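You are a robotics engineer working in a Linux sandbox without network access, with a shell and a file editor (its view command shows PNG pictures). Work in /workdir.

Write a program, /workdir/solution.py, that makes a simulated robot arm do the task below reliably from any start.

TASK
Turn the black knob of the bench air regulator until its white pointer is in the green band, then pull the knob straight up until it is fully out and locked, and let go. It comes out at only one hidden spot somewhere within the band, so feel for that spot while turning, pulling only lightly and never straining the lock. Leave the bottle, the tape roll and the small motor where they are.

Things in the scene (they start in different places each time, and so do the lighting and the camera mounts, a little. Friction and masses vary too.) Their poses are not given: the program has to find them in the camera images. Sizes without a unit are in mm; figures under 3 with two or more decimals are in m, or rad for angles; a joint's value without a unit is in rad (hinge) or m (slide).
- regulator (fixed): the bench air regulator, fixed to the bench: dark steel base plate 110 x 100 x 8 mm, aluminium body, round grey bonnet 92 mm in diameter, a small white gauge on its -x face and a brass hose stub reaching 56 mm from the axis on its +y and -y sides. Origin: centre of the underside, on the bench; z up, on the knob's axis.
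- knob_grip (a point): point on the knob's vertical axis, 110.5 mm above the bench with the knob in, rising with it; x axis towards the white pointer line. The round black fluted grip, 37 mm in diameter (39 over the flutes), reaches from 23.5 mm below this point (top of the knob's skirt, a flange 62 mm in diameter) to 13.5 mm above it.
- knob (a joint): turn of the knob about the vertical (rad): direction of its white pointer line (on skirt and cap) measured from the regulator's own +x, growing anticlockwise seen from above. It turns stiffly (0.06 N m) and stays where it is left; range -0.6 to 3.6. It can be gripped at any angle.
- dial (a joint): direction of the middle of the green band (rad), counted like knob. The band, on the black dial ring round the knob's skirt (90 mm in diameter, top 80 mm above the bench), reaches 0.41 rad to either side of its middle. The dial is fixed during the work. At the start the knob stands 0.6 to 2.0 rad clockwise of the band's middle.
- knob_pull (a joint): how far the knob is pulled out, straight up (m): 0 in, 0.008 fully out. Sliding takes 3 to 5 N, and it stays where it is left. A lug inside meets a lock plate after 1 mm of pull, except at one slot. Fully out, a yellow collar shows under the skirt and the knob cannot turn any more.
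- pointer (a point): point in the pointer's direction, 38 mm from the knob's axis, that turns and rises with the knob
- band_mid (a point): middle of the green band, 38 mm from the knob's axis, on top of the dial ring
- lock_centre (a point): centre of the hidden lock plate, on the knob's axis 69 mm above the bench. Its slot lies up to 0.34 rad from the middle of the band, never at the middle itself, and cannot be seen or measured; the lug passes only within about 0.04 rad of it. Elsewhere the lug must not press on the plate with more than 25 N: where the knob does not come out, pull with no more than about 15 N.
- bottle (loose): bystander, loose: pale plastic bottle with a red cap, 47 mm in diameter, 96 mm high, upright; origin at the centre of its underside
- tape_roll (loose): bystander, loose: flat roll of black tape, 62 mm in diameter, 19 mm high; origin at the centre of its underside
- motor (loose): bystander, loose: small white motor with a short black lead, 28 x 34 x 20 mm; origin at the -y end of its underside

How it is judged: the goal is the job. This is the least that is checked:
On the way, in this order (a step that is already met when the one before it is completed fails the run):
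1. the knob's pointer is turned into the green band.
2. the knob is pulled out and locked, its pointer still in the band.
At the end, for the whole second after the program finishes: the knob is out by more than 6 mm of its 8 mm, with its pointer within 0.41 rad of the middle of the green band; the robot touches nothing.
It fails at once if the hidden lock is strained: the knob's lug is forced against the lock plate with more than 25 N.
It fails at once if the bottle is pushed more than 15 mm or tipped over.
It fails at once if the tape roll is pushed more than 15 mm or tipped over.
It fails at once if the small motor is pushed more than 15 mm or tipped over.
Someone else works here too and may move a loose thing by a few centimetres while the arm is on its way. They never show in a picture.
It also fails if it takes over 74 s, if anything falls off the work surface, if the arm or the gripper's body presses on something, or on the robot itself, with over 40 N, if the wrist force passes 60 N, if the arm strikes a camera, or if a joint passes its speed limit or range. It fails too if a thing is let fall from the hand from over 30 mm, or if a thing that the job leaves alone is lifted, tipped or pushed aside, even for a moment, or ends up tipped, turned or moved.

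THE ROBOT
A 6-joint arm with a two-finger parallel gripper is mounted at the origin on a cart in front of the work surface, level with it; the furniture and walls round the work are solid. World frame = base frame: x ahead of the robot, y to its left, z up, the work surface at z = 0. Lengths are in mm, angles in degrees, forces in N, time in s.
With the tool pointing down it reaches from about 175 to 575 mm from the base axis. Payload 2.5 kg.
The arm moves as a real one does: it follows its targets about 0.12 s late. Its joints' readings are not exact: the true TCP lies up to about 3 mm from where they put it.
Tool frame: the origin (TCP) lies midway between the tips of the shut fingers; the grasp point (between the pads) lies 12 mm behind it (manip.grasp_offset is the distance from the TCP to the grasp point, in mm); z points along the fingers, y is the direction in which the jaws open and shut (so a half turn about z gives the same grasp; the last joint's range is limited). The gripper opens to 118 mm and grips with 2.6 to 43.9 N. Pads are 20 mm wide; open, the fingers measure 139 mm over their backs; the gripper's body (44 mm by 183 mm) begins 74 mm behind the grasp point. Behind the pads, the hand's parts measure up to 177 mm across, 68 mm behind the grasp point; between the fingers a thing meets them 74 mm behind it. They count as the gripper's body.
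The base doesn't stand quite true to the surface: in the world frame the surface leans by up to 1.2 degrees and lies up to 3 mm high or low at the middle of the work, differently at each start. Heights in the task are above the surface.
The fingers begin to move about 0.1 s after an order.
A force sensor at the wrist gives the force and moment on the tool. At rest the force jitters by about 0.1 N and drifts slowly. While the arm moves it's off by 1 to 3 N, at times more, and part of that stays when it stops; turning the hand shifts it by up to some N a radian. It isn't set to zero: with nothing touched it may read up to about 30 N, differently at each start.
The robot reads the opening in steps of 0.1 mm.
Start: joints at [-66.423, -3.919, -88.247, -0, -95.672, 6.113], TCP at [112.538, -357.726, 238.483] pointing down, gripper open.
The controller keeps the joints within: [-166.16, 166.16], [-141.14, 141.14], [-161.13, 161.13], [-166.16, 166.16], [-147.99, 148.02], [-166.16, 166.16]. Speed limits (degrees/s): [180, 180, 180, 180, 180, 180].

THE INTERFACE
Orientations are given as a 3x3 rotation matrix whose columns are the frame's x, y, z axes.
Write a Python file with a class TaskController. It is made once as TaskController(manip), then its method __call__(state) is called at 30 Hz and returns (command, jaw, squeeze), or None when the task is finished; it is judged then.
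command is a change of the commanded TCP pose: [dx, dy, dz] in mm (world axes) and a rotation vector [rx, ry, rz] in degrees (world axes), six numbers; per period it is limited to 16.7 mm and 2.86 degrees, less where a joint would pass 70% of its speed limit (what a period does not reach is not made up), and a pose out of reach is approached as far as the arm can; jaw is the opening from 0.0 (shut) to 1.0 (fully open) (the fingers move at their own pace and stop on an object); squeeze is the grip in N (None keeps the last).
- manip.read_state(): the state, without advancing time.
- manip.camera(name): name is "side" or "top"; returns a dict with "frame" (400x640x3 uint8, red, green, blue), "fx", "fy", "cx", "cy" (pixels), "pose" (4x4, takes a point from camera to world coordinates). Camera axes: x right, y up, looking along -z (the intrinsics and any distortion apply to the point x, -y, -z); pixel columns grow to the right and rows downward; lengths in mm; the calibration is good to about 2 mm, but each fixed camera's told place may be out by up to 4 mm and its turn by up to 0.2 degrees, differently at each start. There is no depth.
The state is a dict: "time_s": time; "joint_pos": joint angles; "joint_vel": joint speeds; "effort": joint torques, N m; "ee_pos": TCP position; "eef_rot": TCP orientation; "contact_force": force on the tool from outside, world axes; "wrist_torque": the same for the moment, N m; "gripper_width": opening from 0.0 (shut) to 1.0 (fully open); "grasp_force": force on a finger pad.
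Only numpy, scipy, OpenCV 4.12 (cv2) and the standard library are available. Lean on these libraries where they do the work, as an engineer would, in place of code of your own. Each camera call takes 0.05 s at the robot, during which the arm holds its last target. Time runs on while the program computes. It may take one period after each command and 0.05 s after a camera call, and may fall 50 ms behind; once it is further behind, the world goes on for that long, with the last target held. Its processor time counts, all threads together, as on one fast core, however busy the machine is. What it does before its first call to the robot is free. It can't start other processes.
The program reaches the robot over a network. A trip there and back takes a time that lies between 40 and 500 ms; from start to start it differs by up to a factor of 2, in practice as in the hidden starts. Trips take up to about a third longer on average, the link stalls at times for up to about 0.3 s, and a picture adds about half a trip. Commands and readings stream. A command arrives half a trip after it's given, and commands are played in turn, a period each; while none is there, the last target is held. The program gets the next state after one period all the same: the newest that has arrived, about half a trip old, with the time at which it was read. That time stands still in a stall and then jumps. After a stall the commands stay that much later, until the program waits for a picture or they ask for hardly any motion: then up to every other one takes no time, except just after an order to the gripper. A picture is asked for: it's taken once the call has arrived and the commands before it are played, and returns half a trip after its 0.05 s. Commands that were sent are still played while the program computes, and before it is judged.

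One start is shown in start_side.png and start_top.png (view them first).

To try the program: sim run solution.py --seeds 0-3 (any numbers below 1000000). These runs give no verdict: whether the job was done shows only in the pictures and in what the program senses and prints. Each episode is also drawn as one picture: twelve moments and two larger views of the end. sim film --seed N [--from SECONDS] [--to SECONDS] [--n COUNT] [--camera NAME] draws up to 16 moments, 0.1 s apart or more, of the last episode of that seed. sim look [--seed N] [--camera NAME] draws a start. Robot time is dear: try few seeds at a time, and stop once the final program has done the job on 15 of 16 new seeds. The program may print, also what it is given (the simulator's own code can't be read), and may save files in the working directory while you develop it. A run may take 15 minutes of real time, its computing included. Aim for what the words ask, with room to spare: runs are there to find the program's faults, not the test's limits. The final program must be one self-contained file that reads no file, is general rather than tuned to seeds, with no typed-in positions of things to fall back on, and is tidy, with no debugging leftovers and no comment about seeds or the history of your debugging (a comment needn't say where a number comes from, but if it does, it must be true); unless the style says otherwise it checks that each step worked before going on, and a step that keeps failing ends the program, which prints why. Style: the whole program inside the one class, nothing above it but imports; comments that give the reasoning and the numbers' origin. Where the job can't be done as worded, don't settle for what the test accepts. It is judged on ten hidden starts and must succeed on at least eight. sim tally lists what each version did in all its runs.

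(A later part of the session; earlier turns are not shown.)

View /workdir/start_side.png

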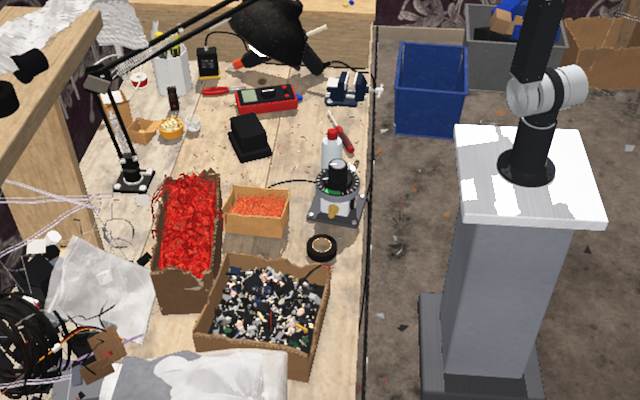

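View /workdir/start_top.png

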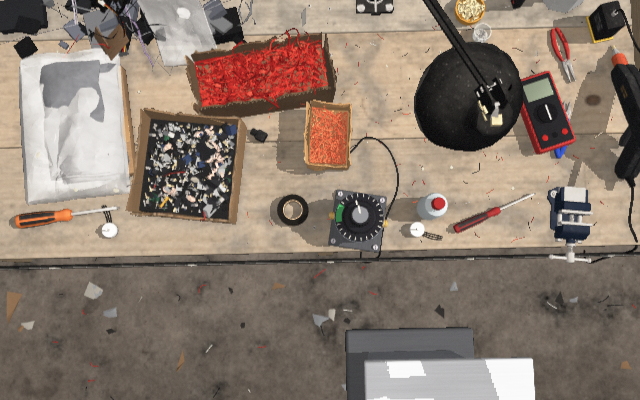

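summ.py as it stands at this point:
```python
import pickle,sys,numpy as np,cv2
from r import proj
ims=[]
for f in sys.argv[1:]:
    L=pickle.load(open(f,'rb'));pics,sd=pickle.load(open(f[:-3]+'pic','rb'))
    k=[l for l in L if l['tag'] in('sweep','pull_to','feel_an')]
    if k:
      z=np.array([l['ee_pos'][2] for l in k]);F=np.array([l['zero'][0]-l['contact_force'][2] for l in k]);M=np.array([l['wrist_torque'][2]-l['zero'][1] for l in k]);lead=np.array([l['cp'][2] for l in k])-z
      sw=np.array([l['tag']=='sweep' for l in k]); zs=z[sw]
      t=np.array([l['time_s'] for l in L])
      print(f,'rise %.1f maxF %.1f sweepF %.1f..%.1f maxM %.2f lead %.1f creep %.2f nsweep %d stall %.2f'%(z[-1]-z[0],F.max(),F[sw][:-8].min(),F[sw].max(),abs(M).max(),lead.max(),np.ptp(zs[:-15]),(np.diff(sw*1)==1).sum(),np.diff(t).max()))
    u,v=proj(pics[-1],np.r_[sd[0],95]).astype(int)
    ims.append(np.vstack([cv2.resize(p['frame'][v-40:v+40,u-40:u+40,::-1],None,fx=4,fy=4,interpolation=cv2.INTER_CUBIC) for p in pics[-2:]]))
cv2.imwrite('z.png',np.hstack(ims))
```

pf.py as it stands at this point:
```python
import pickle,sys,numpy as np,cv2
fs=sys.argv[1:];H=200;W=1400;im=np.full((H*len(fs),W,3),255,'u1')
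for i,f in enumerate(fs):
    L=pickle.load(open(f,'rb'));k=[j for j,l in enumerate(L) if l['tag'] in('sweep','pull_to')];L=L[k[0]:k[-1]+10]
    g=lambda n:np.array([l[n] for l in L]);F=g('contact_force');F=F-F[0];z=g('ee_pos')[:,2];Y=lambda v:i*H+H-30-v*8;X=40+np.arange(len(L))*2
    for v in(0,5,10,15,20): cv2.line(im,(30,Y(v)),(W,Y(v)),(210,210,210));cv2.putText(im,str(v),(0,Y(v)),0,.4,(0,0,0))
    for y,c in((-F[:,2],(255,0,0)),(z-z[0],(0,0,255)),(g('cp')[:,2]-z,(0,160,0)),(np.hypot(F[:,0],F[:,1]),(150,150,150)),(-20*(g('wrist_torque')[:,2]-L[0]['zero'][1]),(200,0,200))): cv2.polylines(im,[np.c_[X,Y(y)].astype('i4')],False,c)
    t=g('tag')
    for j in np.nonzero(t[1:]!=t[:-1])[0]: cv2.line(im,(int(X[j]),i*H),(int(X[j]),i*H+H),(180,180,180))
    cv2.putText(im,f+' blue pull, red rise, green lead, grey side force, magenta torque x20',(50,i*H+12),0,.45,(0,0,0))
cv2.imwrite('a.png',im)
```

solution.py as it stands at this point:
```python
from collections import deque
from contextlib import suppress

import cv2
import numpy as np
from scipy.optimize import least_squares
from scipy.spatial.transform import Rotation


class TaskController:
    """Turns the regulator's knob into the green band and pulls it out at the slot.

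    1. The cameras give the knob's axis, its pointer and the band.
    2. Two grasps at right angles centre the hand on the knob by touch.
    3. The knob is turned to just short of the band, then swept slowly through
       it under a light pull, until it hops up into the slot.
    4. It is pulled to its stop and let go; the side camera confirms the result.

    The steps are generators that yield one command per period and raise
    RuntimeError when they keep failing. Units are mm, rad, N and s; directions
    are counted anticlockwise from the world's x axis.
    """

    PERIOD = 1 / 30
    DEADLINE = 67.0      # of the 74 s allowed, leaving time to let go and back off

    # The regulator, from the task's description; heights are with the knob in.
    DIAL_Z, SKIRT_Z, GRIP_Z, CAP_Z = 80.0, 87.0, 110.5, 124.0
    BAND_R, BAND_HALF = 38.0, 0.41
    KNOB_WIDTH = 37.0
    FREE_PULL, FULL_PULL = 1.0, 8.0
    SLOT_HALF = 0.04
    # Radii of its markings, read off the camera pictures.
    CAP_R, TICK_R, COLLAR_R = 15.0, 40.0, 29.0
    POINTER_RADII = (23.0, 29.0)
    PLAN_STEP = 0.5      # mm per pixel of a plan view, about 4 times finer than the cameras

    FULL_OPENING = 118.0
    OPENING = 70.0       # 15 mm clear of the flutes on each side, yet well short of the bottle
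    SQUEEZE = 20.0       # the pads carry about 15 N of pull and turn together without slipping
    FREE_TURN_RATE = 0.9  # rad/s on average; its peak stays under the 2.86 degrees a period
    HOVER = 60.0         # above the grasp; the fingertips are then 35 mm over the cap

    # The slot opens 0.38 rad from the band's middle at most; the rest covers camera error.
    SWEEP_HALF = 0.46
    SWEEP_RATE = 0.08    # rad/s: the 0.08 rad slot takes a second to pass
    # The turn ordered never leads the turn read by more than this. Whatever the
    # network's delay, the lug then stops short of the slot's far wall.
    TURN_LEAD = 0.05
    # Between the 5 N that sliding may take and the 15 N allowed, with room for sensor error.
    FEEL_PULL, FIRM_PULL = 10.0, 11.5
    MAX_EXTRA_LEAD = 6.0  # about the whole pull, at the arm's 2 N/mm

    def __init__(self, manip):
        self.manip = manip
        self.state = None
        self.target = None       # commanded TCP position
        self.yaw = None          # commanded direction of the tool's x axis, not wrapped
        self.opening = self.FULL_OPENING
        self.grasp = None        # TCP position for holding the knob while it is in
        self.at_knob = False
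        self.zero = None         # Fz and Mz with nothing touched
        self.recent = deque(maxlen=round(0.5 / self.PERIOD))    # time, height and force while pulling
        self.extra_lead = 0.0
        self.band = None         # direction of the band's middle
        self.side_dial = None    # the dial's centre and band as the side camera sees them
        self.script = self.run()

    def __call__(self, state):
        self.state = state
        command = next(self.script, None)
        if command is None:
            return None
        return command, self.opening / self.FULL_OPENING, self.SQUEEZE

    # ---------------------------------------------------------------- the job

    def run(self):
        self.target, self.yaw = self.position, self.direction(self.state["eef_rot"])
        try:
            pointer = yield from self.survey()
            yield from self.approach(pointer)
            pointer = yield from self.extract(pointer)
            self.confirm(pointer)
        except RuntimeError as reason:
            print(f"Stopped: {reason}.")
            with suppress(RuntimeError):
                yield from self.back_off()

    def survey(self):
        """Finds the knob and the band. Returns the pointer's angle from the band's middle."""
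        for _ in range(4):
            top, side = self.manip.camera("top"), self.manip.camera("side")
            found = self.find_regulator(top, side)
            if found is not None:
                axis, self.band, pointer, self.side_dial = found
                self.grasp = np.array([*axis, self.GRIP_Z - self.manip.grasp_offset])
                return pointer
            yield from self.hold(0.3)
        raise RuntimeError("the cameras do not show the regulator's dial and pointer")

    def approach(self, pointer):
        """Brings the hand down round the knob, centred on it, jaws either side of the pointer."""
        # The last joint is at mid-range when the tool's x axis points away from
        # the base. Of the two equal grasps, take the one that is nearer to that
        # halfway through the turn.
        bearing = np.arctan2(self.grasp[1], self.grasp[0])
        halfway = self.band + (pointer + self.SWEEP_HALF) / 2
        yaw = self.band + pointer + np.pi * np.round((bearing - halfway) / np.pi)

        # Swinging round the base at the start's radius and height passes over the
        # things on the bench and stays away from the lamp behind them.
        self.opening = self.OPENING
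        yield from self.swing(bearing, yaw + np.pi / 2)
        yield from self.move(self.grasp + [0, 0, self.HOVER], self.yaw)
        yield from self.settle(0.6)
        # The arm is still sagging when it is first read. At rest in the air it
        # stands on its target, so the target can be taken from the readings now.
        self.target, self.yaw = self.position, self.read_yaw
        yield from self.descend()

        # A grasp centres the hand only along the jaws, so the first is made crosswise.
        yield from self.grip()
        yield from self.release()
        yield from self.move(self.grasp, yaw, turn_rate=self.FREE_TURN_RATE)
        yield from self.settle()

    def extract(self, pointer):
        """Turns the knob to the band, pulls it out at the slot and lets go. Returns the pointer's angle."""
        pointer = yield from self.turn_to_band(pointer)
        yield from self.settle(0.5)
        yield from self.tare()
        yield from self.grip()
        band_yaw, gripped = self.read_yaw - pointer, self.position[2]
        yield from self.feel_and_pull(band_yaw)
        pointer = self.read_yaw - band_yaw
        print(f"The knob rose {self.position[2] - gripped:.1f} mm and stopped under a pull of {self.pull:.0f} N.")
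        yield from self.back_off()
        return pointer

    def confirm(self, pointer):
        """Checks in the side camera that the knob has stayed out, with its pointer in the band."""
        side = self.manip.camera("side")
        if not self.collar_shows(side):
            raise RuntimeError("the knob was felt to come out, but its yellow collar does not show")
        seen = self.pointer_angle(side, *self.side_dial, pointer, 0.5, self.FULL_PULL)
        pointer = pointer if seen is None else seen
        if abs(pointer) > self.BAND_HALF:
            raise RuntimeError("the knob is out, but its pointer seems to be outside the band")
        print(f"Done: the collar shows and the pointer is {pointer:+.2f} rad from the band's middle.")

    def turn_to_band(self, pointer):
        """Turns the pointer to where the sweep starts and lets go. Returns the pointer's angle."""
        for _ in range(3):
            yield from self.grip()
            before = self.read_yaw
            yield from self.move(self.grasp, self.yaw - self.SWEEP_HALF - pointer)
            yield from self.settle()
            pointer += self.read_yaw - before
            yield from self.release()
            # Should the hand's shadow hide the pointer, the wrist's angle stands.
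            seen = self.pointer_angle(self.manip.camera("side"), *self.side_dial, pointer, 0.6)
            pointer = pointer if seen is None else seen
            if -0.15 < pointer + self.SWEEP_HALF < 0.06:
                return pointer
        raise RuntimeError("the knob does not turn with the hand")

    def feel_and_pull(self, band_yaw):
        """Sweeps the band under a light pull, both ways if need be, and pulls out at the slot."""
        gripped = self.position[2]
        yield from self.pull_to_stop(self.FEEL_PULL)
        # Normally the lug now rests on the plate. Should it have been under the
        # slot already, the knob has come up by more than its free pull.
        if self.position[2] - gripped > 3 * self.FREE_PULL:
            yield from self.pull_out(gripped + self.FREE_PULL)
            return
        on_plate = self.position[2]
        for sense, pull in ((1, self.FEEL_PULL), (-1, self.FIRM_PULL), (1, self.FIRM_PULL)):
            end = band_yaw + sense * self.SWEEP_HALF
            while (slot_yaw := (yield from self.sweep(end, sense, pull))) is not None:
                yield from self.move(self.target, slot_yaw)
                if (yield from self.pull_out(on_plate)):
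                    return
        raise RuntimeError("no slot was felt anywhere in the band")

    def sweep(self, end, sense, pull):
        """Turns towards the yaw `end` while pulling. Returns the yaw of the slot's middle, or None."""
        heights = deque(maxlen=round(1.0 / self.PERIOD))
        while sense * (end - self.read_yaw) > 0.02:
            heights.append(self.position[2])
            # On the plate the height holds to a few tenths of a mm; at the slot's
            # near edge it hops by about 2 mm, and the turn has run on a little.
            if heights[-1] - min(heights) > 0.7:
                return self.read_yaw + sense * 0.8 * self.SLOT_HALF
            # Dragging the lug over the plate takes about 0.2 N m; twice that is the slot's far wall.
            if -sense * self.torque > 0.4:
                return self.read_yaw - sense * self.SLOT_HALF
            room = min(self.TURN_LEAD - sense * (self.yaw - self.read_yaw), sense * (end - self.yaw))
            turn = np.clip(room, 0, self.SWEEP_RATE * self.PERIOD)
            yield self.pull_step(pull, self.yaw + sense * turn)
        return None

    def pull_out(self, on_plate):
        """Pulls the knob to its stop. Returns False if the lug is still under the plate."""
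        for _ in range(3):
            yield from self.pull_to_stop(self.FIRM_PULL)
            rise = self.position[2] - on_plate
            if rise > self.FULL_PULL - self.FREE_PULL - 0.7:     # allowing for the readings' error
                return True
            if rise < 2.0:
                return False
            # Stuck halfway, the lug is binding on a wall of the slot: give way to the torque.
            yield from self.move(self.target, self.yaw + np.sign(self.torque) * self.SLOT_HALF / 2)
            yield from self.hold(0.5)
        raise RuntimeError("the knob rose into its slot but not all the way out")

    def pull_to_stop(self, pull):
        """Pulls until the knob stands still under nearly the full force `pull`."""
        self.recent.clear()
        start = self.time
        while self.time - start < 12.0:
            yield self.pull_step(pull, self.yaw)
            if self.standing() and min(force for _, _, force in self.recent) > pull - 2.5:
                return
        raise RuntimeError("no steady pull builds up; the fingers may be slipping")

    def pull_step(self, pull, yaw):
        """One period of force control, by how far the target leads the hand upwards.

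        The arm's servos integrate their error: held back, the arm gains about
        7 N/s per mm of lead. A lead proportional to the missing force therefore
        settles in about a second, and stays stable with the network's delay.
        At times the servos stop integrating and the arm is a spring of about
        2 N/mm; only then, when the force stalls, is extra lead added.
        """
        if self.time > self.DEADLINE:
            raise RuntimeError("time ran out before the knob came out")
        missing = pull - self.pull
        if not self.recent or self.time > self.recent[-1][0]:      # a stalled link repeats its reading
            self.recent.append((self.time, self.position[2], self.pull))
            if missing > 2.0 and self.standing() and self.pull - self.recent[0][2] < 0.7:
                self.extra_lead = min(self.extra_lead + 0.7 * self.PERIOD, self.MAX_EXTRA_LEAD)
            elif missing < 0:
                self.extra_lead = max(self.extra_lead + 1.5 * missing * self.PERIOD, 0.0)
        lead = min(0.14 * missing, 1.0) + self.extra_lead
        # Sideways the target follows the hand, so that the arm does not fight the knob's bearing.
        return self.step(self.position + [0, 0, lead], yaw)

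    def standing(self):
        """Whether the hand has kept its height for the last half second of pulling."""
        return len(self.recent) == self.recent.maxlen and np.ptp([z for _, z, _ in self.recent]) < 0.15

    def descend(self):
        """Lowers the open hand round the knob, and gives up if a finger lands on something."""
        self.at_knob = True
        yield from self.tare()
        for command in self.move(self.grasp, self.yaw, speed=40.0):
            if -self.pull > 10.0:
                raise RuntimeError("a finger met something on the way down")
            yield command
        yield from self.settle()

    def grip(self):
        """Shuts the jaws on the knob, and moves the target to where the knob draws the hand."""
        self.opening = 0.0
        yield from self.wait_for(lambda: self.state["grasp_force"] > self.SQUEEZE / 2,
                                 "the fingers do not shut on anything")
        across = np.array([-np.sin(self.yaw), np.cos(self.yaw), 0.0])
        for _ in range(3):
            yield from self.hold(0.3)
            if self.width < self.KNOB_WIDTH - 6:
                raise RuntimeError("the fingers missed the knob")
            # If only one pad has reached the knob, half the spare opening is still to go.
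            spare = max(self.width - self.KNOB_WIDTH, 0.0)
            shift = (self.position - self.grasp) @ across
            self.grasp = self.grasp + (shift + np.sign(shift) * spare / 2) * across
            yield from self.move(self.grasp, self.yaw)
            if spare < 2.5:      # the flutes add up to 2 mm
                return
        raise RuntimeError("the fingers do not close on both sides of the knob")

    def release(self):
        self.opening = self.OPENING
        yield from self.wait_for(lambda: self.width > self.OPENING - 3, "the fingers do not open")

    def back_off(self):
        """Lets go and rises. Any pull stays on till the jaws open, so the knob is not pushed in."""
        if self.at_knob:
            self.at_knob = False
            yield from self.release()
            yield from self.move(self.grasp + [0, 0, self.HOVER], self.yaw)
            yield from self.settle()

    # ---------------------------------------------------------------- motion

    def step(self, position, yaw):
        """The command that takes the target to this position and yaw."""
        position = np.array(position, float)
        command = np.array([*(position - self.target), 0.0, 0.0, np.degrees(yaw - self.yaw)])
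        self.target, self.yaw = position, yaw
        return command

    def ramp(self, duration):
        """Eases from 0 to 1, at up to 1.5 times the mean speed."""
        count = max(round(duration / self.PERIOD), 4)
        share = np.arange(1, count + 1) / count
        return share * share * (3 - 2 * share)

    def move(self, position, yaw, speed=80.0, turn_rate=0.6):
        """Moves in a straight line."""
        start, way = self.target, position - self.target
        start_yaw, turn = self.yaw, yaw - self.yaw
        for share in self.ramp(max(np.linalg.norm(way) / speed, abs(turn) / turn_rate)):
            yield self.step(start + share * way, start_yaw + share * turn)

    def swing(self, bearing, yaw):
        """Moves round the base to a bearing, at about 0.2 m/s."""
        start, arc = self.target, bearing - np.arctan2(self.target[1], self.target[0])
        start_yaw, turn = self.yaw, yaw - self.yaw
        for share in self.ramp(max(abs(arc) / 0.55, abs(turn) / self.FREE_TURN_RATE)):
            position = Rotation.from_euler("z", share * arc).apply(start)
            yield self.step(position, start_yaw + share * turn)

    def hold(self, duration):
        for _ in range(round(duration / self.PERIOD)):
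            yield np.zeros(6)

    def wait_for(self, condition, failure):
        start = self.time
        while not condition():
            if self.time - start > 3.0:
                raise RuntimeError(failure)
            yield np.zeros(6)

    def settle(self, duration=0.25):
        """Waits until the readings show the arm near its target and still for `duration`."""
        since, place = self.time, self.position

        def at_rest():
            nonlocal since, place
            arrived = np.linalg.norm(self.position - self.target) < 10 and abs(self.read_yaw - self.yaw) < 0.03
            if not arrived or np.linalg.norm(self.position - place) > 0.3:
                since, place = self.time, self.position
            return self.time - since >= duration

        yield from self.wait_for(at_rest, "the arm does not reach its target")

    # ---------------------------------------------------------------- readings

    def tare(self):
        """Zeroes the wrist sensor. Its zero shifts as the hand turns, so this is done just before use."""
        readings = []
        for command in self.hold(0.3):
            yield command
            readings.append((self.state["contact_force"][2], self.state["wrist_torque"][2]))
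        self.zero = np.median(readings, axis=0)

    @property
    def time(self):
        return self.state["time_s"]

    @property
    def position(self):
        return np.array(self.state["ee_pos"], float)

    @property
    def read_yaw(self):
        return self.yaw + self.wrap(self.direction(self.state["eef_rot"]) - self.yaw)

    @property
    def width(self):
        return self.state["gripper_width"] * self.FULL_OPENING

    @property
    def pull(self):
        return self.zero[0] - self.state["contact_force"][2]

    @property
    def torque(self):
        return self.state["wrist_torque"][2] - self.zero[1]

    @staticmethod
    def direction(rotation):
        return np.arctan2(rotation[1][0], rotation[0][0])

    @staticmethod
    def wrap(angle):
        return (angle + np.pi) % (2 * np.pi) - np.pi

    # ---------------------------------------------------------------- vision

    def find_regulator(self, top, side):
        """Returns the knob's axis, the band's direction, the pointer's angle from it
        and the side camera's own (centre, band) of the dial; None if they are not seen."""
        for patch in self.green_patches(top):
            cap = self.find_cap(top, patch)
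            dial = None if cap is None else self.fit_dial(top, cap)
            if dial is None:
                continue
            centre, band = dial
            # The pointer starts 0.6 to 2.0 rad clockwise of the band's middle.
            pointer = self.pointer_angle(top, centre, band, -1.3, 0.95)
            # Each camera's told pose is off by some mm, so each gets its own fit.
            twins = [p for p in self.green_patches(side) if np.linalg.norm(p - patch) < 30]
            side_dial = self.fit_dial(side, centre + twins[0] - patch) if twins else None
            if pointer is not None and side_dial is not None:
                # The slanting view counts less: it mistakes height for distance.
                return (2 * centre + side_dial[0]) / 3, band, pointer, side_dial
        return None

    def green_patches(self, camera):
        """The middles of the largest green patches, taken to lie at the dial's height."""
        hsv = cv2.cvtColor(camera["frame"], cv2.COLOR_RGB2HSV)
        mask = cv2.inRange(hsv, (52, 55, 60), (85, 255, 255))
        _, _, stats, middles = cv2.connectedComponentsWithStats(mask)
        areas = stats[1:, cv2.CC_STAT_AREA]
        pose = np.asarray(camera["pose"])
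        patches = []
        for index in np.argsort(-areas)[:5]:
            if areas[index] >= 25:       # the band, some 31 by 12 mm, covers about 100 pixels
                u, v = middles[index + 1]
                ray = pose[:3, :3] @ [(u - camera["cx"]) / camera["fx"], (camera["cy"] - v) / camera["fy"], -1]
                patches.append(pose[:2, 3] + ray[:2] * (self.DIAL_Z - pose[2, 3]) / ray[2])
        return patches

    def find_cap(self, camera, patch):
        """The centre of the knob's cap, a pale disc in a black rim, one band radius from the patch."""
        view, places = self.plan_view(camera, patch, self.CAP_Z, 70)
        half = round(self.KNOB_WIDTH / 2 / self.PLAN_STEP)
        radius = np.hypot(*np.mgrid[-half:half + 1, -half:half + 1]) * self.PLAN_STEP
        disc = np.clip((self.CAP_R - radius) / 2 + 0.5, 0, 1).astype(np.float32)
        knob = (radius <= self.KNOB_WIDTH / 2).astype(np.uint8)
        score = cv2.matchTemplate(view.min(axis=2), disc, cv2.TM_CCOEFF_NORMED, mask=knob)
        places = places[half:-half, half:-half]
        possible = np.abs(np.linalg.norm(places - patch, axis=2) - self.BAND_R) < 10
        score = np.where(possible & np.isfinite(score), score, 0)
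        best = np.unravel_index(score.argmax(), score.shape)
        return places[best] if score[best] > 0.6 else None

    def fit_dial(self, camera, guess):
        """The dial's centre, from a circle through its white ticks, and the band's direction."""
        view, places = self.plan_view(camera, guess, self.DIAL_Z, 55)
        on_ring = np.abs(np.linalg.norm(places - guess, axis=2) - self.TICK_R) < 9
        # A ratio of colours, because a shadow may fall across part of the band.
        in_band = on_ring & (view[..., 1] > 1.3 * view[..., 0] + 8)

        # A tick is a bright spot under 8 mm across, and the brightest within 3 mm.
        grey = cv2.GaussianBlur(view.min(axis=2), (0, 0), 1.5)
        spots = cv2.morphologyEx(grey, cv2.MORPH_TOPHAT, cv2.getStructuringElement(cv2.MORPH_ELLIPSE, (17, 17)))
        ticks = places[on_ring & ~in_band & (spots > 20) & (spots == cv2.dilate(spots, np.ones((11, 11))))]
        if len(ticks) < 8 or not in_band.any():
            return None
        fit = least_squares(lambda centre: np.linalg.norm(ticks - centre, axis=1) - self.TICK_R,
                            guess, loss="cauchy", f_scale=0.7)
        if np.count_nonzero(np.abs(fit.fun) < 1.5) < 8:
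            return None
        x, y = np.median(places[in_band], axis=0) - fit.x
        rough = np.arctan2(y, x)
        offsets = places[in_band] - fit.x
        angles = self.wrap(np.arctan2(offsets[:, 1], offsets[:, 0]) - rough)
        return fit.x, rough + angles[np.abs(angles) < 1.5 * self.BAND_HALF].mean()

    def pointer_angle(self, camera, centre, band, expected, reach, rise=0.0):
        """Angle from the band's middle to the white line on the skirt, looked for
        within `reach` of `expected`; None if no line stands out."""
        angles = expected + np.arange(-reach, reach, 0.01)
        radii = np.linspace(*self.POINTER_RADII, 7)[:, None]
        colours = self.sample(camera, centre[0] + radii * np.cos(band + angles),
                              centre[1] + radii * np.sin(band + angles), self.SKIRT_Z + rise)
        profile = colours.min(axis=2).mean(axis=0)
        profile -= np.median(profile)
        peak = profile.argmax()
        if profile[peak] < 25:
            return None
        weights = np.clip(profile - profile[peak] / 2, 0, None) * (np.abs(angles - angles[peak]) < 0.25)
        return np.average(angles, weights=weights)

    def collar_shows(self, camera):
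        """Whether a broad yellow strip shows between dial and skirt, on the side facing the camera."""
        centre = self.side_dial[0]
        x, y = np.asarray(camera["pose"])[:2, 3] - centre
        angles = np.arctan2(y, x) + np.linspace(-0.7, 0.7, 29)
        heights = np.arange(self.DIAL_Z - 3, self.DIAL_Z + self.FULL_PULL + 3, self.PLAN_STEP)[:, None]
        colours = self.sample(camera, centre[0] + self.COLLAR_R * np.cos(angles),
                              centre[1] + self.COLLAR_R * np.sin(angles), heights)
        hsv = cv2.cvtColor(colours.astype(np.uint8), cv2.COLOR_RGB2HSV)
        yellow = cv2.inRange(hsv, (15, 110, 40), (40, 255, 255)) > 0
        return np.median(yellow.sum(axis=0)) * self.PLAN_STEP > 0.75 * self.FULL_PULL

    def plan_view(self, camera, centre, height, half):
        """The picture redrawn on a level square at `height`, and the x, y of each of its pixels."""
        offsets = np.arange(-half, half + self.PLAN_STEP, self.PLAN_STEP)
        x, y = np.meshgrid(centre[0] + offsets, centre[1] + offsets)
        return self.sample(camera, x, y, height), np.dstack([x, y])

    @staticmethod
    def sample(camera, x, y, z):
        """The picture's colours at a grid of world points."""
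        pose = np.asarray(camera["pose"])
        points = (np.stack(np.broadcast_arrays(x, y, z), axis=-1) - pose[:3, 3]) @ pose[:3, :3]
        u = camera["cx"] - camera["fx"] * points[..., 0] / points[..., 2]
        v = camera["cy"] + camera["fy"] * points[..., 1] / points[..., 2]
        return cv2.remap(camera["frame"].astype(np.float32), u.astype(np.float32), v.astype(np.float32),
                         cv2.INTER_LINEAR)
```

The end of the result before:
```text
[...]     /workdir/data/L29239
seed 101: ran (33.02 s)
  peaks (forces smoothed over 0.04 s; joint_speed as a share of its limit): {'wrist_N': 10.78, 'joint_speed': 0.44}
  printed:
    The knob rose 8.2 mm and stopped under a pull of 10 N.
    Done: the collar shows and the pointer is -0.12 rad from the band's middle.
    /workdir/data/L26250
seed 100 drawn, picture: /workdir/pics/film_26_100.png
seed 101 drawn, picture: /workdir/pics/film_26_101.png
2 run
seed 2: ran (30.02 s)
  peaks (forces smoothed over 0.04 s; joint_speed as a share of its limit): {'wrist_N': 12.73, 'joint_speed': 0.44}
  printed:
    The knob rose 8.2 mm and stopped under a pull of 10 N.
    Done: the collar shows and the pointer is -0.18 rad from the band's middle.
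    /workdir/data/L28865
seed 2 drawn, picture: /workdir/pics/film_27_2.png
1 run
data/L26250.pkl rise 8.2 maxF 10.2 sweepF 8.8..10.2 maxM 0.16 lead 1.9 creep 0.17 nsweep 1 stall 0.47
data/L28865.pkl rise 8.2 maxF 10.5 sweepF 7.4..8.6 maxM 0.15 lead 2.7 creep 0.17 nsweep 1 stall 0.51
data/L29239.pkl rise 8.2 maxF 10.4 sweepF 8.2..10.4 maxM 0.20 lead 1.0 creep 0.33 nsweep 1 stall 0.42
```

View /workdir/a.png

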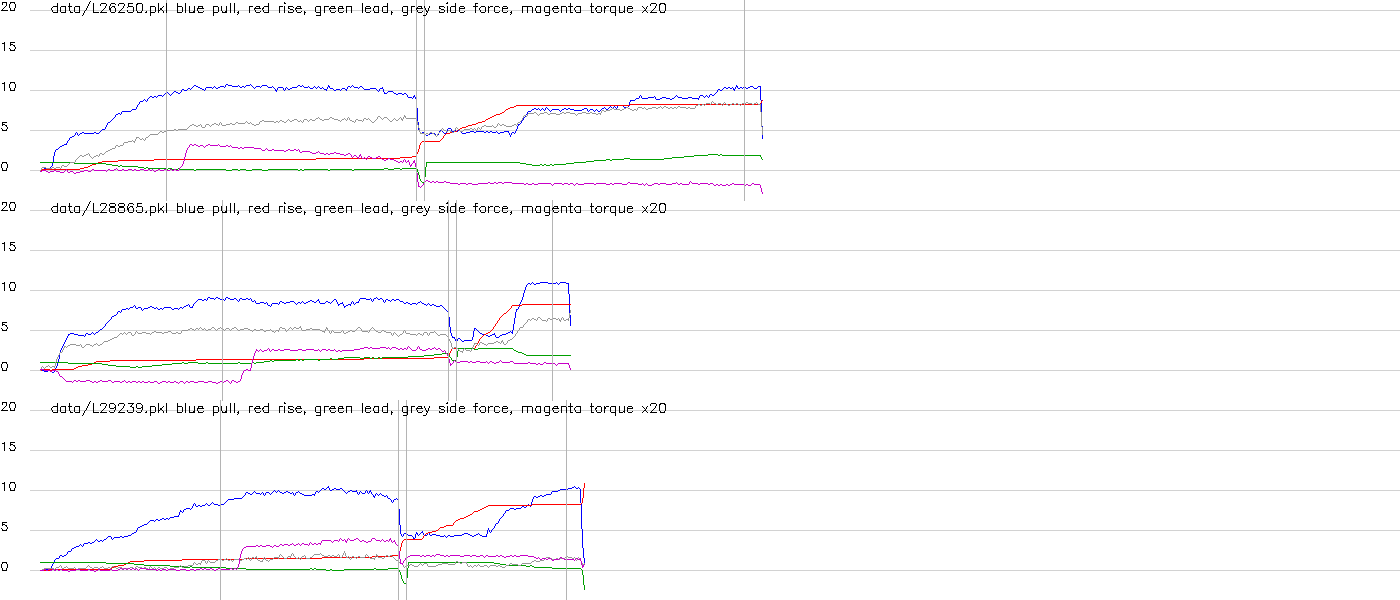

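```bash
cd /workdir; python3 - <<'E'
s=open('solution.py').read()
def rep(a,b):
    global s
    assert s.count(a)==1,a
    s=s.replace(a,b)
rep('''        while sense * (end - self.read_yaw) > 0.02:
            heights''','''        drags = deque(maxlen=round(0.5 / self.PERIOD))
        start = self.read_yaw
        while sense * (end - self.read_yaw) > 0.02:
            heights''')
rep('''            # Dragging the lug over the plate takes about 0.2 N m; twice that is the slot's far wall.
            if -sense * self.torque > 0.4:
                return self.read_yaw - sense * self.SLOT_HALF
''','''            # Once the knob is turning, it drags at a steady 0.2 N m or so. The sensor
            # drifts as the hand turns, so only a quick rise means the slot's far wall.
            if sense * (self.read_yaw - start) > self.SLOT_HALF:
                drags.append(-sense * self.state["wrist_torque"][2])
                if drags[-1] - min(drags) > 0.17:
                    return self.read_yaw - sense * self.SLOT_HALF
''')
rep('''        for _ in range(3):
            yield from self.pull_to_stop(self.FIRM_PULL)
''','''        # Stuck halfway, the lug would be binding on a wall of the slot: a nudge either way frees it.
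        for yaw in slot_yaw + np.array([0.0, -0.5, 0.5]) * self.SLOT_HALF:
            yield from self.move(self.target, yaw)
            yield from self.pull_to_stop(self.FIRM_PULL)
''')
rep('''            # Stuck halfway, the lug is binding on a wall of the slot: give way to the torque.
            yield from self.move(self.target, self.yaw + np.sign(self.torque) * self.SLOT_HALF / 2)
            yield from self.hold(0.5)
''','')
rep("def pull_out(self, on_plate)","def pull_out(self, slot_yaw, on_plate)")
rep("self.pull_out(gripped + self.FREE_PULL)","self.pull_out(self.yaw, gripped + self.FREE_PULL)")
rep('''                yield from self.move(self.target, slot_yaw)
                if (yield from self.pull_out(on_plate)):''','''                if (yield from self.pull_out(slot_yaw, on_plate)):''')
rep('''    @property
    def torque(self):
        return self.state["wrist_torque"][2] - self.zero[1]

''','')
rep('self.zero[0] -','self.zero -')
rep('readings.append((self.state["contact_force"][2], self.state["wrist_torque"][2]))','readings.append(self.state["contact_force"][2])')
rep('np.median(readings, axis=0)','np.median(readings)')
rep('# Fz and Mz with nothing touched','# the upward force read with nothing touched')
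rep('"""Zeroes the wrist sensor.','"""Zeroes the force sensor.')
rep("    SQUEEZE = 20.0       # the pads carry about 15 N of pull and turn together without slipping","    SQUEEZE = 20.0       # per pad; pulling and turning together ask for about 15 N of friction")
open('solution.py','w').write(s)
E
sed -i "s/l\['zero'\]\[0\]/l['zero']/; s/l\['zero'\]\[1\]/k[0]['wrist_torque'][2]/" summ.py; sed -i "s/L\[0\]\['zero'\]\[1\]/L[0]['wrist_torque'][2]/; s/in('sweep','pull_to')/in('sweep','pull_to')/" pf.py
cat solution.py wrap.txt > dev.py; cp dev.py dev2.py; cat >> dev2.py <<'E'
    def sweep(s,end,sense,pull):
        if pull==s.FEEL_PULL:
            for i in range(90): yield s.pull_step(-1.5,s.yaw)
            while s.yaw<end: yield s.pull_step(-1.5,s.yaw+.012)
            for i in range(100): yield s.pull_step(10,s.yaw)
            print('skipped first pass',s.time); return None
        return (yield from super().sweep(end,sense,pull))
E
rm data/L*; sim run dev2.py --seeds 101,103 | grep -v ptr;  python3 summ.py data/L*.pkl; python3 pf.py data/L*.pkl
```

View /workdir/a.png

```text
seed 101: ran (44.43 s)
  peaks (forces smoothed over 0.04 s; joint_speed as a share of its limit): {'wrist_N': 11.83, 'joint_speed': 0.44}
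  printed:
    skipped first pass 29.0333
    The knob rose 8.2 mm and stopped under a pull of 10 N.
    Done: the collar shows and the pointer is -0.09 rad from the band's middle.
    /workdir/data/L26250
seed 103: ran (43.94 s)
  peaks (forces smoothed over 0.04 s; joint_speed as a share of its limit): {'wrist_N': 13.03, 'joint_speed': 0.44}
  printed:
    skipped first pass 30.025
    The knob rose 8.2 mm and stopped under a pull of 11 N.
    Done: the collar shows and the pointer is -0.30 rad from the band's middle.
    /workdir/data/L28207
seed 101 drawn, picture: /workdir/pics/film_29_101.png
seed 103 drawn, picture: /workdir/pics/film_29_103.png
2 run
data/L26250.pkl rise 8.2 maxF 10.7 sweepF -1.5..10.7 maxM 0.67 lead 5.4 creep 0.60 nsweep 1 stall 0.47
data/L28207.pkl rise 8.2 maxF 11.9 sweepF -2.5..11.9 maxM 0.22 lead 2.9 creep 1.88 nsweep 1 stall 0.37
```

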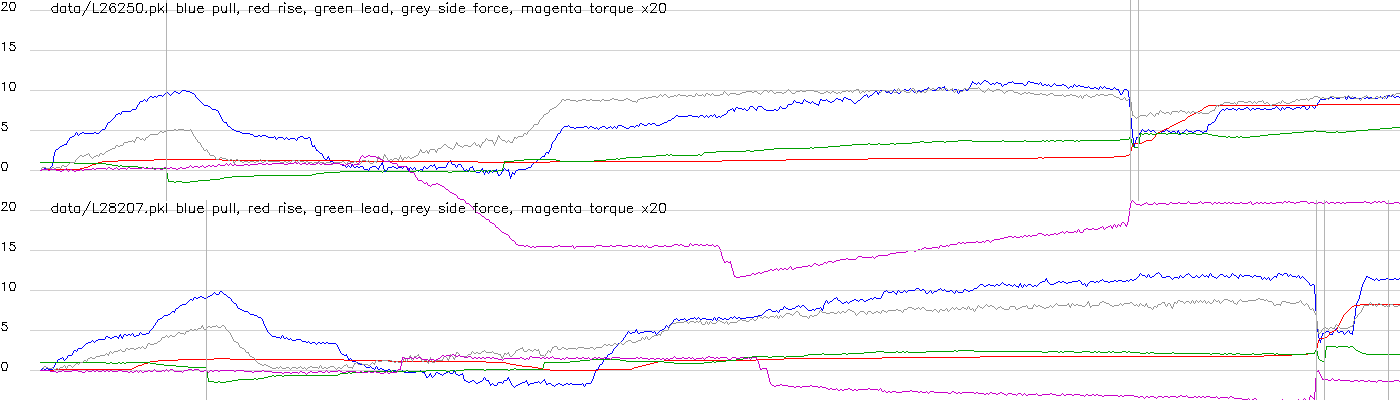

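```bash
cd /workdir; python3 - <<'E'
s=open('solution.py').read()
s=s.replace("    MAX_EXTRA_LEAD = 6.0  # about the whole pull, at the arm's 2 N/mm","    MAX_EXTRA_LEAD = 8.0  # enough for the whole pull when the arm is only a soft spring")
s=s.replace("the arm is a spring of about\n        2 N/mm;","the arm is a spring of\n        1 to 2 N/mm;")
open('solution.py','w').write(s)
E
sim run solution.py --seeds 200-207 | grep -v drawn
```

```text
seed 200: ran (31.69 s)
  peaks (forces smoothed over 0.04 s; joint_speed as a share of its limit): {'wrist_N': 13.01, 'joint_speed': 0.44}
  printed:
    The knob rose 8.2 mm and stopped under a pull of 11 N.
    Done: the collar shows and the pointer is -0.21 rad from the band's middle.
seed 201: ran (36.68 s)
  peaks (forces smoothed over 0.04 s; joint_speed as a share of its limit): {'wrist_N': 12.4, 'joint_speed': 0.44}
  printed:
    The knob rose 8.1 mm and stopped under a pull of 10 N.
    Done: the collar shows and the pointer is -0.23 rad from the band's middle.
seed 202: ran (28.06 s)
  peaks (forces smoothed over 0.04 s; joint_speed as a share of its limit): {'wrist_N': 13.81, 'joint_speed': 0.44}
  printed:
    The knob rose 8.2 mm and stopped under a pull of 10 N.
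    Done: the collar shows and the pointer is -0.26 rad from the band's middle.
seed 203: ran (28.87 s)
  peaks (forces smoothed over 0.04 s; joint_speed as a share of its limit): {'wrist_N': 9.88, 'joint_speed': 0.44}
  printed:
    The knob rose 8.0 mm and stopped under a pull of 10 N.
    Done: the collar shows and the pointer is -0.14 rad from the band's middle.
seed 204: ran (28.92 s)
  peaks (forces smoothed over 0.04 s; joint_speed as a share of its limit): {'wrist_N': 12.01, 'joint_speed': 0.44}
  printed:
    The knob rose 8.2 mm and stopped under a pull of 10 N.
    Done: the collar shows and the pointer is -0.32 rad from the band's middle.
seed 205: ran (28.7 s)
  peaks (forces smoothed over 0.04 s; joint_speed as a share of its limit): {'wrist_N': 9.91, 'joint_speed': 0.44}
  printed:
    The knob rose 8.2 mm and stopped under a pull of 10 N.
    Done: the collar shows and the pointer is -0.32 rad from the band's middle.
seed 206: ran (29.68 s)
  peaks (forces smoothed over 0.04 s; joint_speed as a share of its limit): {'wrist_N': 11.93, 'joint_speed': 0.44}
  printed:
    The knob rose 8.0 mm and stopped under a pull of 11 N.
    Done: the collar shows and the pointer is -0.34 rad from the band's middle.
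seed 207: ran (29.62 s)
  peaks (forces smoothed over 0.04 s; joint_speed as a share of its limit): {'wrist_N': 10.19, 'joint_speed': 0.44}
  printed:
    The knob rose 8.2 mm and stopped under a pull of 10 N.
    Done: the collar shows and the pointer is -0.27 rad from the band's middle.
8 run
```

```bash
cd /workdir; sim run solution.py --seeds 208-215 | grep -v drawn; python3 - <<'E'
import cv2,glob,numpy as np
T=[];B=[]
for s in range(200,216):
    a=cv2.imread(glob.glob(f'pics/film_*_{s}.png')[0])
    T.append(cv2.resize(a[830:1010,820:1000],None,fx=2,fy=2,interpolation=cv2.INTER_CUBIC))
    B.append(np.hstack([a[70:170,110:200],a[745-225:845-225,1010:1100]]).repeat(2,0).repeat(2,1))
cv2.imwrite('a.png',np.vstack([np.hstack(T[i:i+4]) for i in range(0,16,4)]))
cv2.imwrite('b.png',np.vstack([np.hstack(B[i:i+4]) for i in range(0,16,4)]))
E
sim tally
```

View /workdir/a.png

View /workdir/b.png

```text
seed 208: ran (30.99 s)
  peaks (forces smoothed over 0.04 s; joint_speed as a share of its limit): {'wrist_N': 11.09, 'joint_speed': 0.44}
  printed:
    The knob rose 8.2 mm and stopped under a pull of 10 N.
    Done: the collar shows and the pointer is -0.18 rad from the band's middle.
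seed 209: ran (28.89 s)
  peaks (forces smoothed over 0.04 s; joint_speed as a share of its limit): {'wrist_N': 10.1, 'joint_speed': 0.44}
  printed:
    The knob rose 8.1 mm and stopped under a pull of 10 N.
    Done: the collar shows and the pointer is -0.19 rad from the band's middle.
seed 210: ran (31.07 s)
  peaks (forces smoothed over 0.04 s; joint_speed as a share of its limit): {'wrist_N': 12.43, 'joint_speed': 0.44}
  printed:
    The knob rose 8.1 mm and stopped under a pull of 10 N.
    Done: the collar shows and the pointer is -0.15 rad from the band's middle.
seed 211: ran (31.6 s)
  peaks (forces smoothed over 0.04 s; joint_speed as a share of its limit): {'wrist_N': 11.95, 'joint_speed': 0.44}
  printed:
    The knob rose 8.1 mm and stopped under a pull of 11 N.
    Done: the collar shows and the pointer is -0.13 rad from the band's middle.
seed 212: ran (30.65 s)
  peaks (forces smoothed over 0.04 s; joint_speed as a share of its limit): {'wrist_N': 13.98, 'joint_speed': 0.44}
  printed:
    The knob rose 8.2 mm and stopped under a pull of 10 N.
    Done: the collar shows and the pointer is -0.33 rad from the band's middle.
seed 213: ran (29.69 s)
  peaks (forces smoothed over 0.04 s; joint_speed as a share of its limit): {'wrist_N': 9.72, 'joint_speed': 0.44}
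  printed:
    The knob rose 8.1 mm and stopped under a pull of 9 N.
    Done: the collar shows and the pointer is -0.16 rad from the band's middle.
seed 214: ran (32.14 s)
  peaks (forces smoothed over 0.04 s; joint_speed as a share of its limit): {'wrist_N': 12.2, 'joint_speed': 0.44}
  printed:
    The knob rose 8.0 mm and stopped under a pull of 11 N.
    Done: the collar shows and the pointer is -0.15 rad from the band's middle.
seed 215: ran (29.16 s)
  peaks (forces smoothed over 0.04 s; joint_speed as a share of its limit): {'wrist_N': 15.2, 'joint_speed': 0.44}
  printed:
    The knob rose 8.1 mm and stopped under a pull of 10 N.
    Done: the collar shows and the pointer is -0.36 rad from the band's middle.
8 run
version 1, dump.py: 6 runs, on seeds 0-5; peak wrist force 2 N, highest fall 0 mm, largest shift of a thing to be left alone 0 mm
version 2, probe.py: 1 runs, on seeds 0; peak wrist force 10 N, highest fall 0 mm, largest shift of a thing to be left alone 0 mm
version 3, probe.py: 1 runs, on seeds 0; peak wrist force 14 N, highest fall 0 mm, largest shift of a thing to be left alone 0 mm
version 4, dev.py: 3 runs, on seeds 1-3; peak wrist force 12 N, highest fall 0 mm, largest shift of a thing to be left alone 0 mm
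version 5, dev.py: 2 runs, on seeds 1-2; peak wrist force 16 N, highest fall 0 mm, largest shift of a thing to be left alone 0 mm
version 6, dev2.py: 1 runs, on seeds 3; peak wrist force 14 N, highest fall 0 mm, largest shift of a thing to be left alone 0 mm
version 7, dev.py: 4 runs, on seeds 30-31,100-101; peak wrist force 19 N, highest fall 0 mm, largest shift of a thing to be left alone 0 mm
version 8, solution.py: 6 runs, on seeds 100-105; peak wrist force 19 N, highest fall 0 mm, largest shift of a thing to be left alone 0 mm
version 9, dev.py: 3 runs, on seeds 2,100-101; peak wrist force 13 N, highest fall 0 mm, largest shift of a thing to be left alone 0 mm
version 10, dev2.py: 2 runs, on seeds 101,103; peak wrist force 13 N, highest fall 0 mm, largest shift of a thing to be left alone 0 mm
version 11, solution.py as it stands: 16 runs, on seeds 200-215; peak wrist force 15 N, highest fall 0 mm, largest shift of a thing to be left alone 0 mm
```

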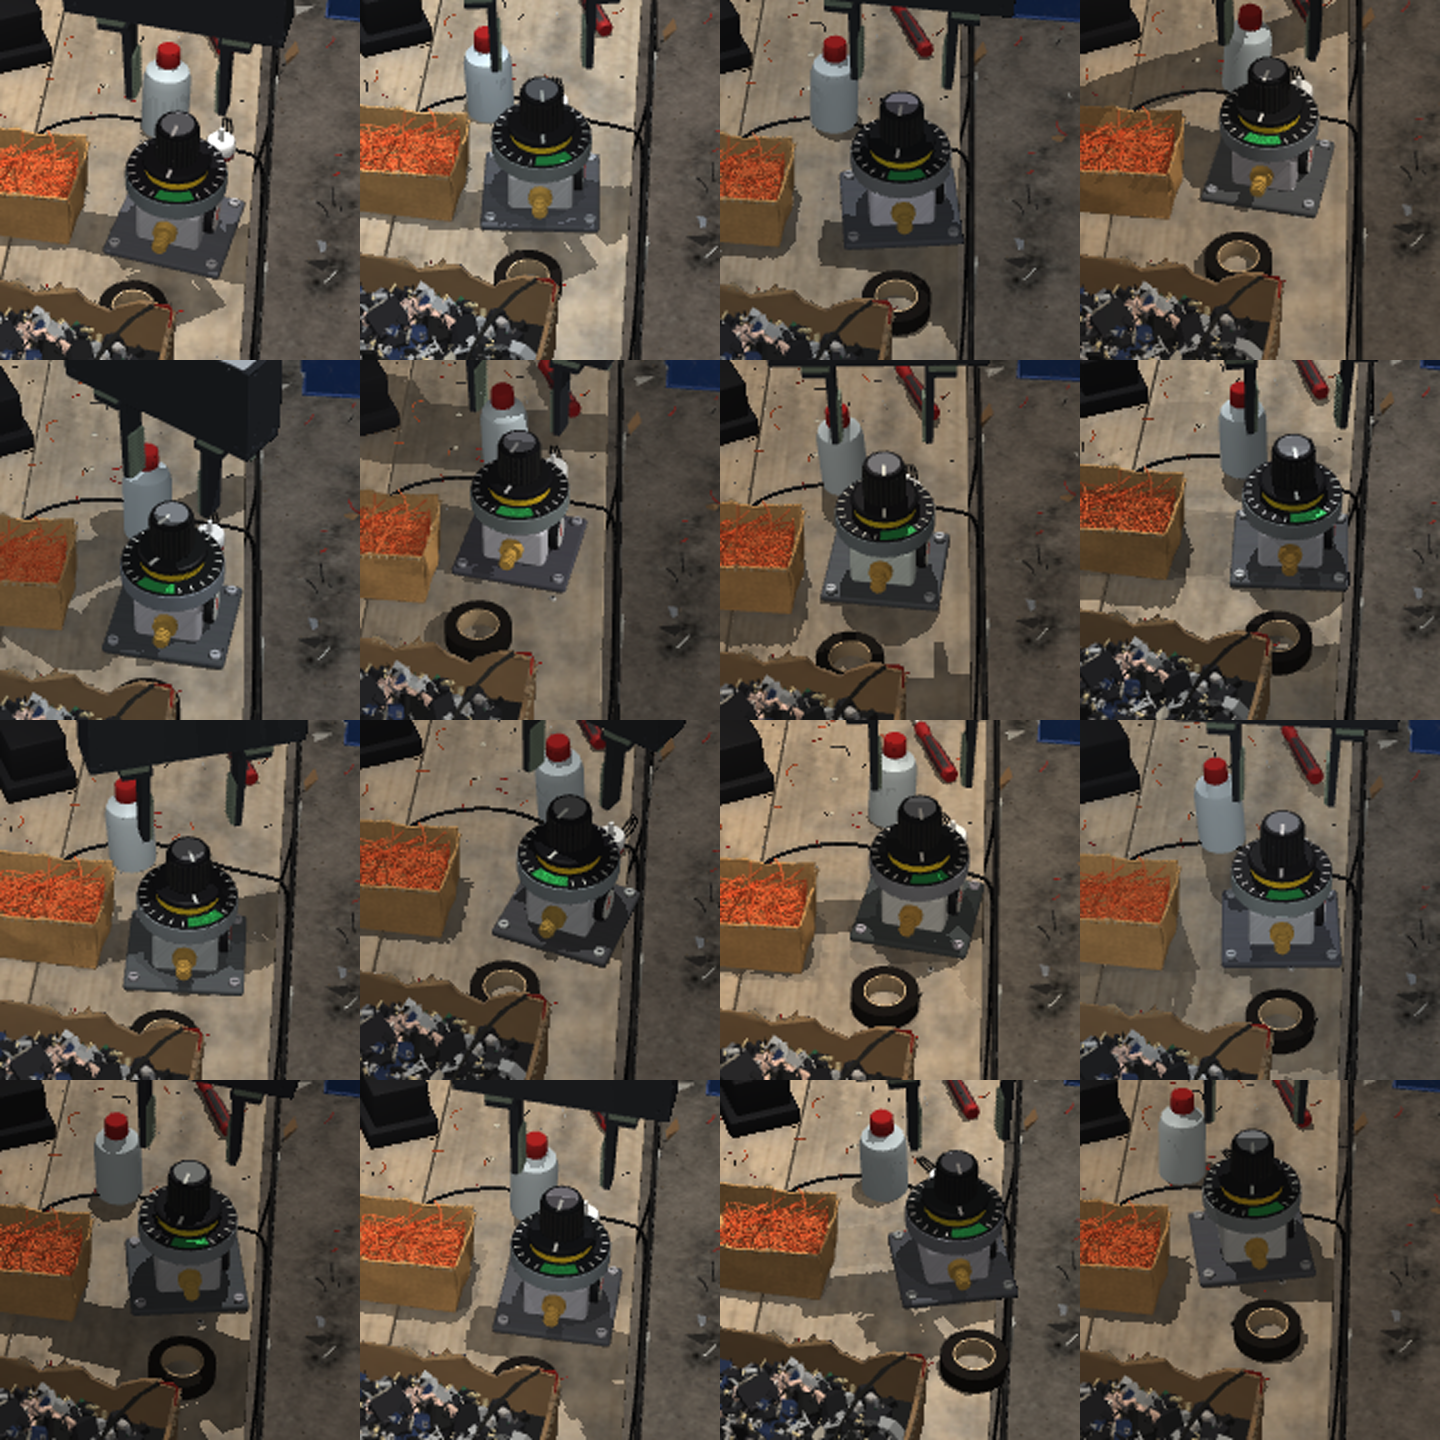

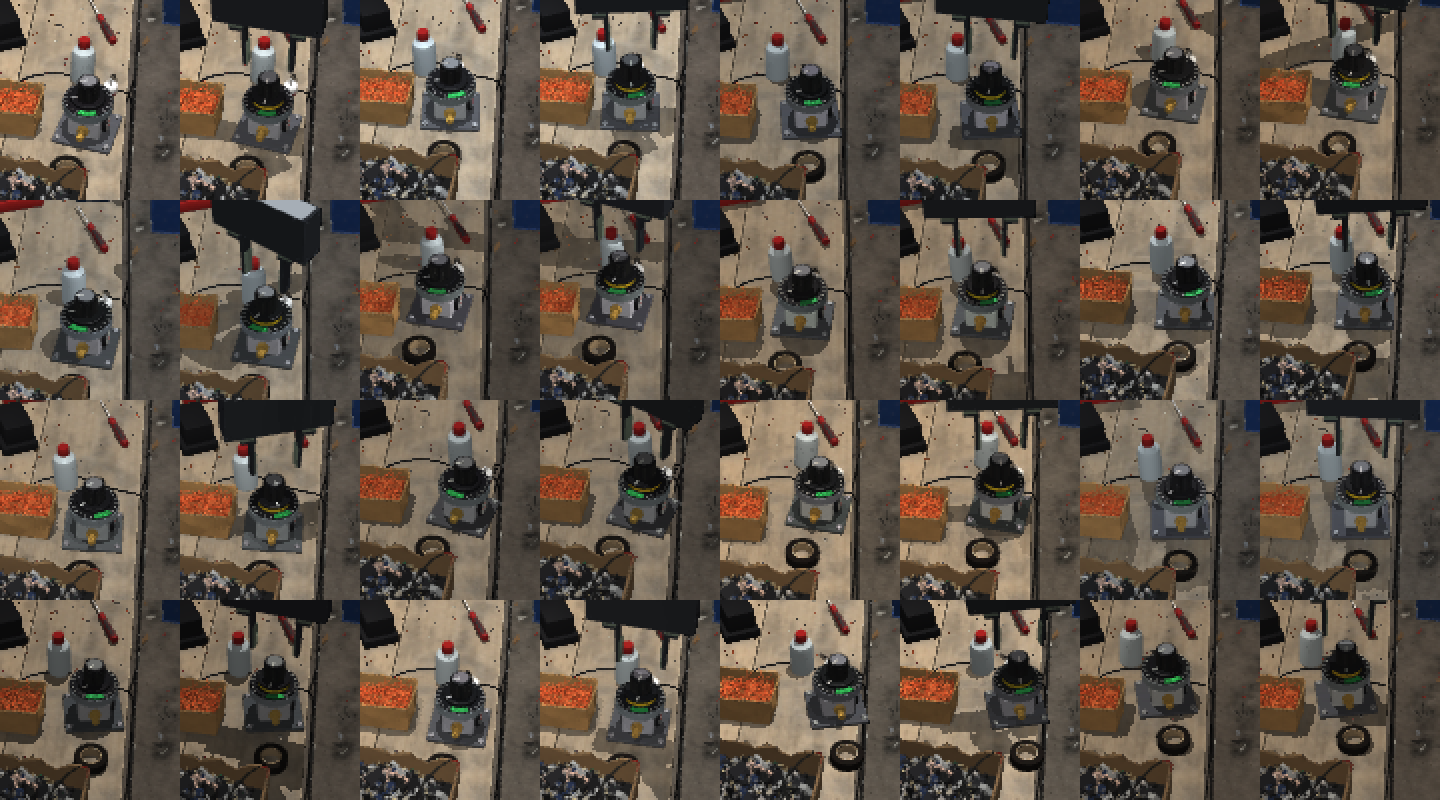

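```bash
cd /workdir; python3 - <<'E'
s=open('solution.py').read()
a="settles in about a second, and stays stable with the network's delay."
assert a in s
s=s.replace(a,"settles in a few seconds, and stays stable with the network's delay.")
open('solution.py','w').write(s)
E
sed -n 163,262p solution.py; sim run solution.py --seeds 216; rm -rf dev.py dev2.py probe.py dump.py base.py vis.py wrap.txt looks __pycache__
```

```text
            pointer = pointer if seen is None else seen
            if -0.15 < pointer + self.SWEEP_HALF < 0.06:
                return pointer
        raise RuntimeError("the knob does not turn with the hand")

    def feel_and_pull(self, band_yaw):
        """Sweeps the band under a light pull, both ways if need be, and pulls out at the slot."""
        gripped = self.position[2]
        yield from self.pull_to_stop(self.FEEL_PULL)
        # Normally the lug now rests on the plate. Should it have been under the
        # slot already, the knob has come up by more than its free pull.
        if self.position[2] - gripped > 3 * self.FREE_PULL:
            yield from self.pull_out(self.yaw, gripped + self.FREE_PULL)
            return
        on_plate = self.position[2]
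        for sense, pull in ((1, self.FEEL_PULL), (-1, self.FIRM_PULL), (1, self.FIRM_PULL)):
            end = band_yaw + sense * self.SWEEP_HALF
            while (slot_yaw := (yield from self.sweep(end, sense, pull))) is not None:
                if (yield from self.pull_out(slot_yaw, on_plate)):
                    return
        raise RuntimeError("no slot was felt anywhere in the band")

    def sweep(self, end, sense, pull):
        """Turns towards the yaw `end` while pulling. Returns the yaw of the slot's middle, or None."""
        heights = deque(maxlen=round(1.0 / self.PERIOD))
        drags = deque(maxlen=round(0.5 / self.PERIOD))
        start = self.read_yaw
        while sense * (end - self.read_yaw) > 0.02:
            heights.append(self.position[2])
            # On the plate the height holds to a few tenths of a mm; at the slot's
            # near edge it hops by about 2 mm, and the turn has run on a little.
            if heights[-1] - min(heights) > 0.7:
                return self.read_yaw + sense * 0.8 * self.SLOT_HALF
            # Once the knob is turning, it drags at a steady 0.2 N m or so. The sensor
            # drifts as the hand turns, so only a quick rise means the slot's far wall.
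            if sense * (self.read_yaw - start) > self.SLOT_HALF:
                drags.append(-sense * self.state["wrist_torque"][2])
                if drags[-1] - min(drags) > 0.17:
                    return self.read_yaw - sense * self.SLOT_HALF
            room = min(self.TURN_LEAD - sense * (self.yaw - self.read_yaw), sense * (end - self.yaw))
            turn = np.clip(room, 0, self.SWEEP_RATE * self.PERIOD)
            yield self.pull_step(pull, self.yaw + sense * turn)
        return None

    def pull_out(self, slot_yaw, on_plate):
        """Pulls the knob to its stop. Returns False if the lug is still under the plate."""
        # Stuck halfway, the lug would be binding on a wall of the slot: a nudge either way frees it.
        for yaw in slot_yaw + np.array([0.0, -0.5, 0.5]) * self.SLOT_HALF:
            yield from self.move(self.target, yaw)
            yield from self.pull_to_stop(self.FIRM_PULL)
            rise = self.position[2] - on_plate
            if rise > self.FULL_PULL - self.FREE_PULL - 0.7:     # allowing for the readings' error
                return True
            if rise < 2.0:
                return False
        raise RuntimeError("the knob rose into its slot but not all the way out")

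    def pull_to_stop(self, pull):
        """Pulls until the knob stands still under nearly the full force `pull`."""
        self.recent.clear()
        start = self.time
        while self.time - start < 12.0:
            yield self.pull_step(pull, self.yaw)
            if self.standing() and min(force for _, _, force in self.recent) > pull - 2.5:
                return
        raise RuntimeError("no steady pull builds up; the fingers may be slipping")

    def pull_step(self, pull, yaw):
        """One period of force control, by how far the target leads the hand upwards.

        The arm's servos integrate their error: held back, the arm gains about
        7 N/s per mm of lead. A lead proportional to the missing force therefore
        settles in a few seconds, and stays stable with the network's delay.
        At times the servos stop integrating and the arm is a spring of
        1 to 2 N/mm; only then, when the force stalls, is extra lead added.
        """
        if self.time > self.DEADLINE:
            raise RuntimeError("time ran out before the knob came out")
        missing = pull - self.pull
        if not self.recent or self.time > self.recent[-1][0]:      # a stalled link repeats its reading
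            self.recent.append((self.time, self.position[2], self.pull))
            if missing > 2.0 and self.standing() and self.pull - self.recent[0][2] < 0.7:
                self.extra_lead = min(self.extra_lead + 0.7 * self.PERIOD, self.MAX_EXTRA_LEAD)
            elif missing < 0:
                self.extra_lead = max(self.extra_lead + 1.5 * missing * self.PERIOD, 0.0)
        lead = min(0.14 * missing, 1.0) + self.extra_lead
        # Sideways the target follows the hand, so that the arm does not fight the knob's bearing.
        return self.step(self.position + [0, 0, lead], yaw)

    def standing(self):
        """Whether the hand has kept its height for the last half second of pulling."""
        return len(self.recent) == self.recent.maxlen and np.ptp([z for _, z, _ in self.recent]) < 0.15

    def descend(self):
        """Lowers the open hand round the knob, and gives up if a finger lands on something."""
        self.at_knob = True
        yield from self.tare()
        for command in self.move(self.grasp, self.yaw, speed=40.0):
            if -self.pull > 10.0:
                raise RuntimeError("a finger met something on the way down")
seed 216: ran (26.84 s)
  peaks (forces smoothed over 0.04 s; joint_speed as a share of its limit): {'wrist_N': 10.61, 'joint_speed': 0.44}
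  printed:
    The knob rose 8.1 mm and stopped under a pull of 10 N.
    Done: the collar shows and the pointer is -0.31 rad from the band's middle.
seed 216 drawn, picture: /workdir/pics/film_46_216.png
1 run
```

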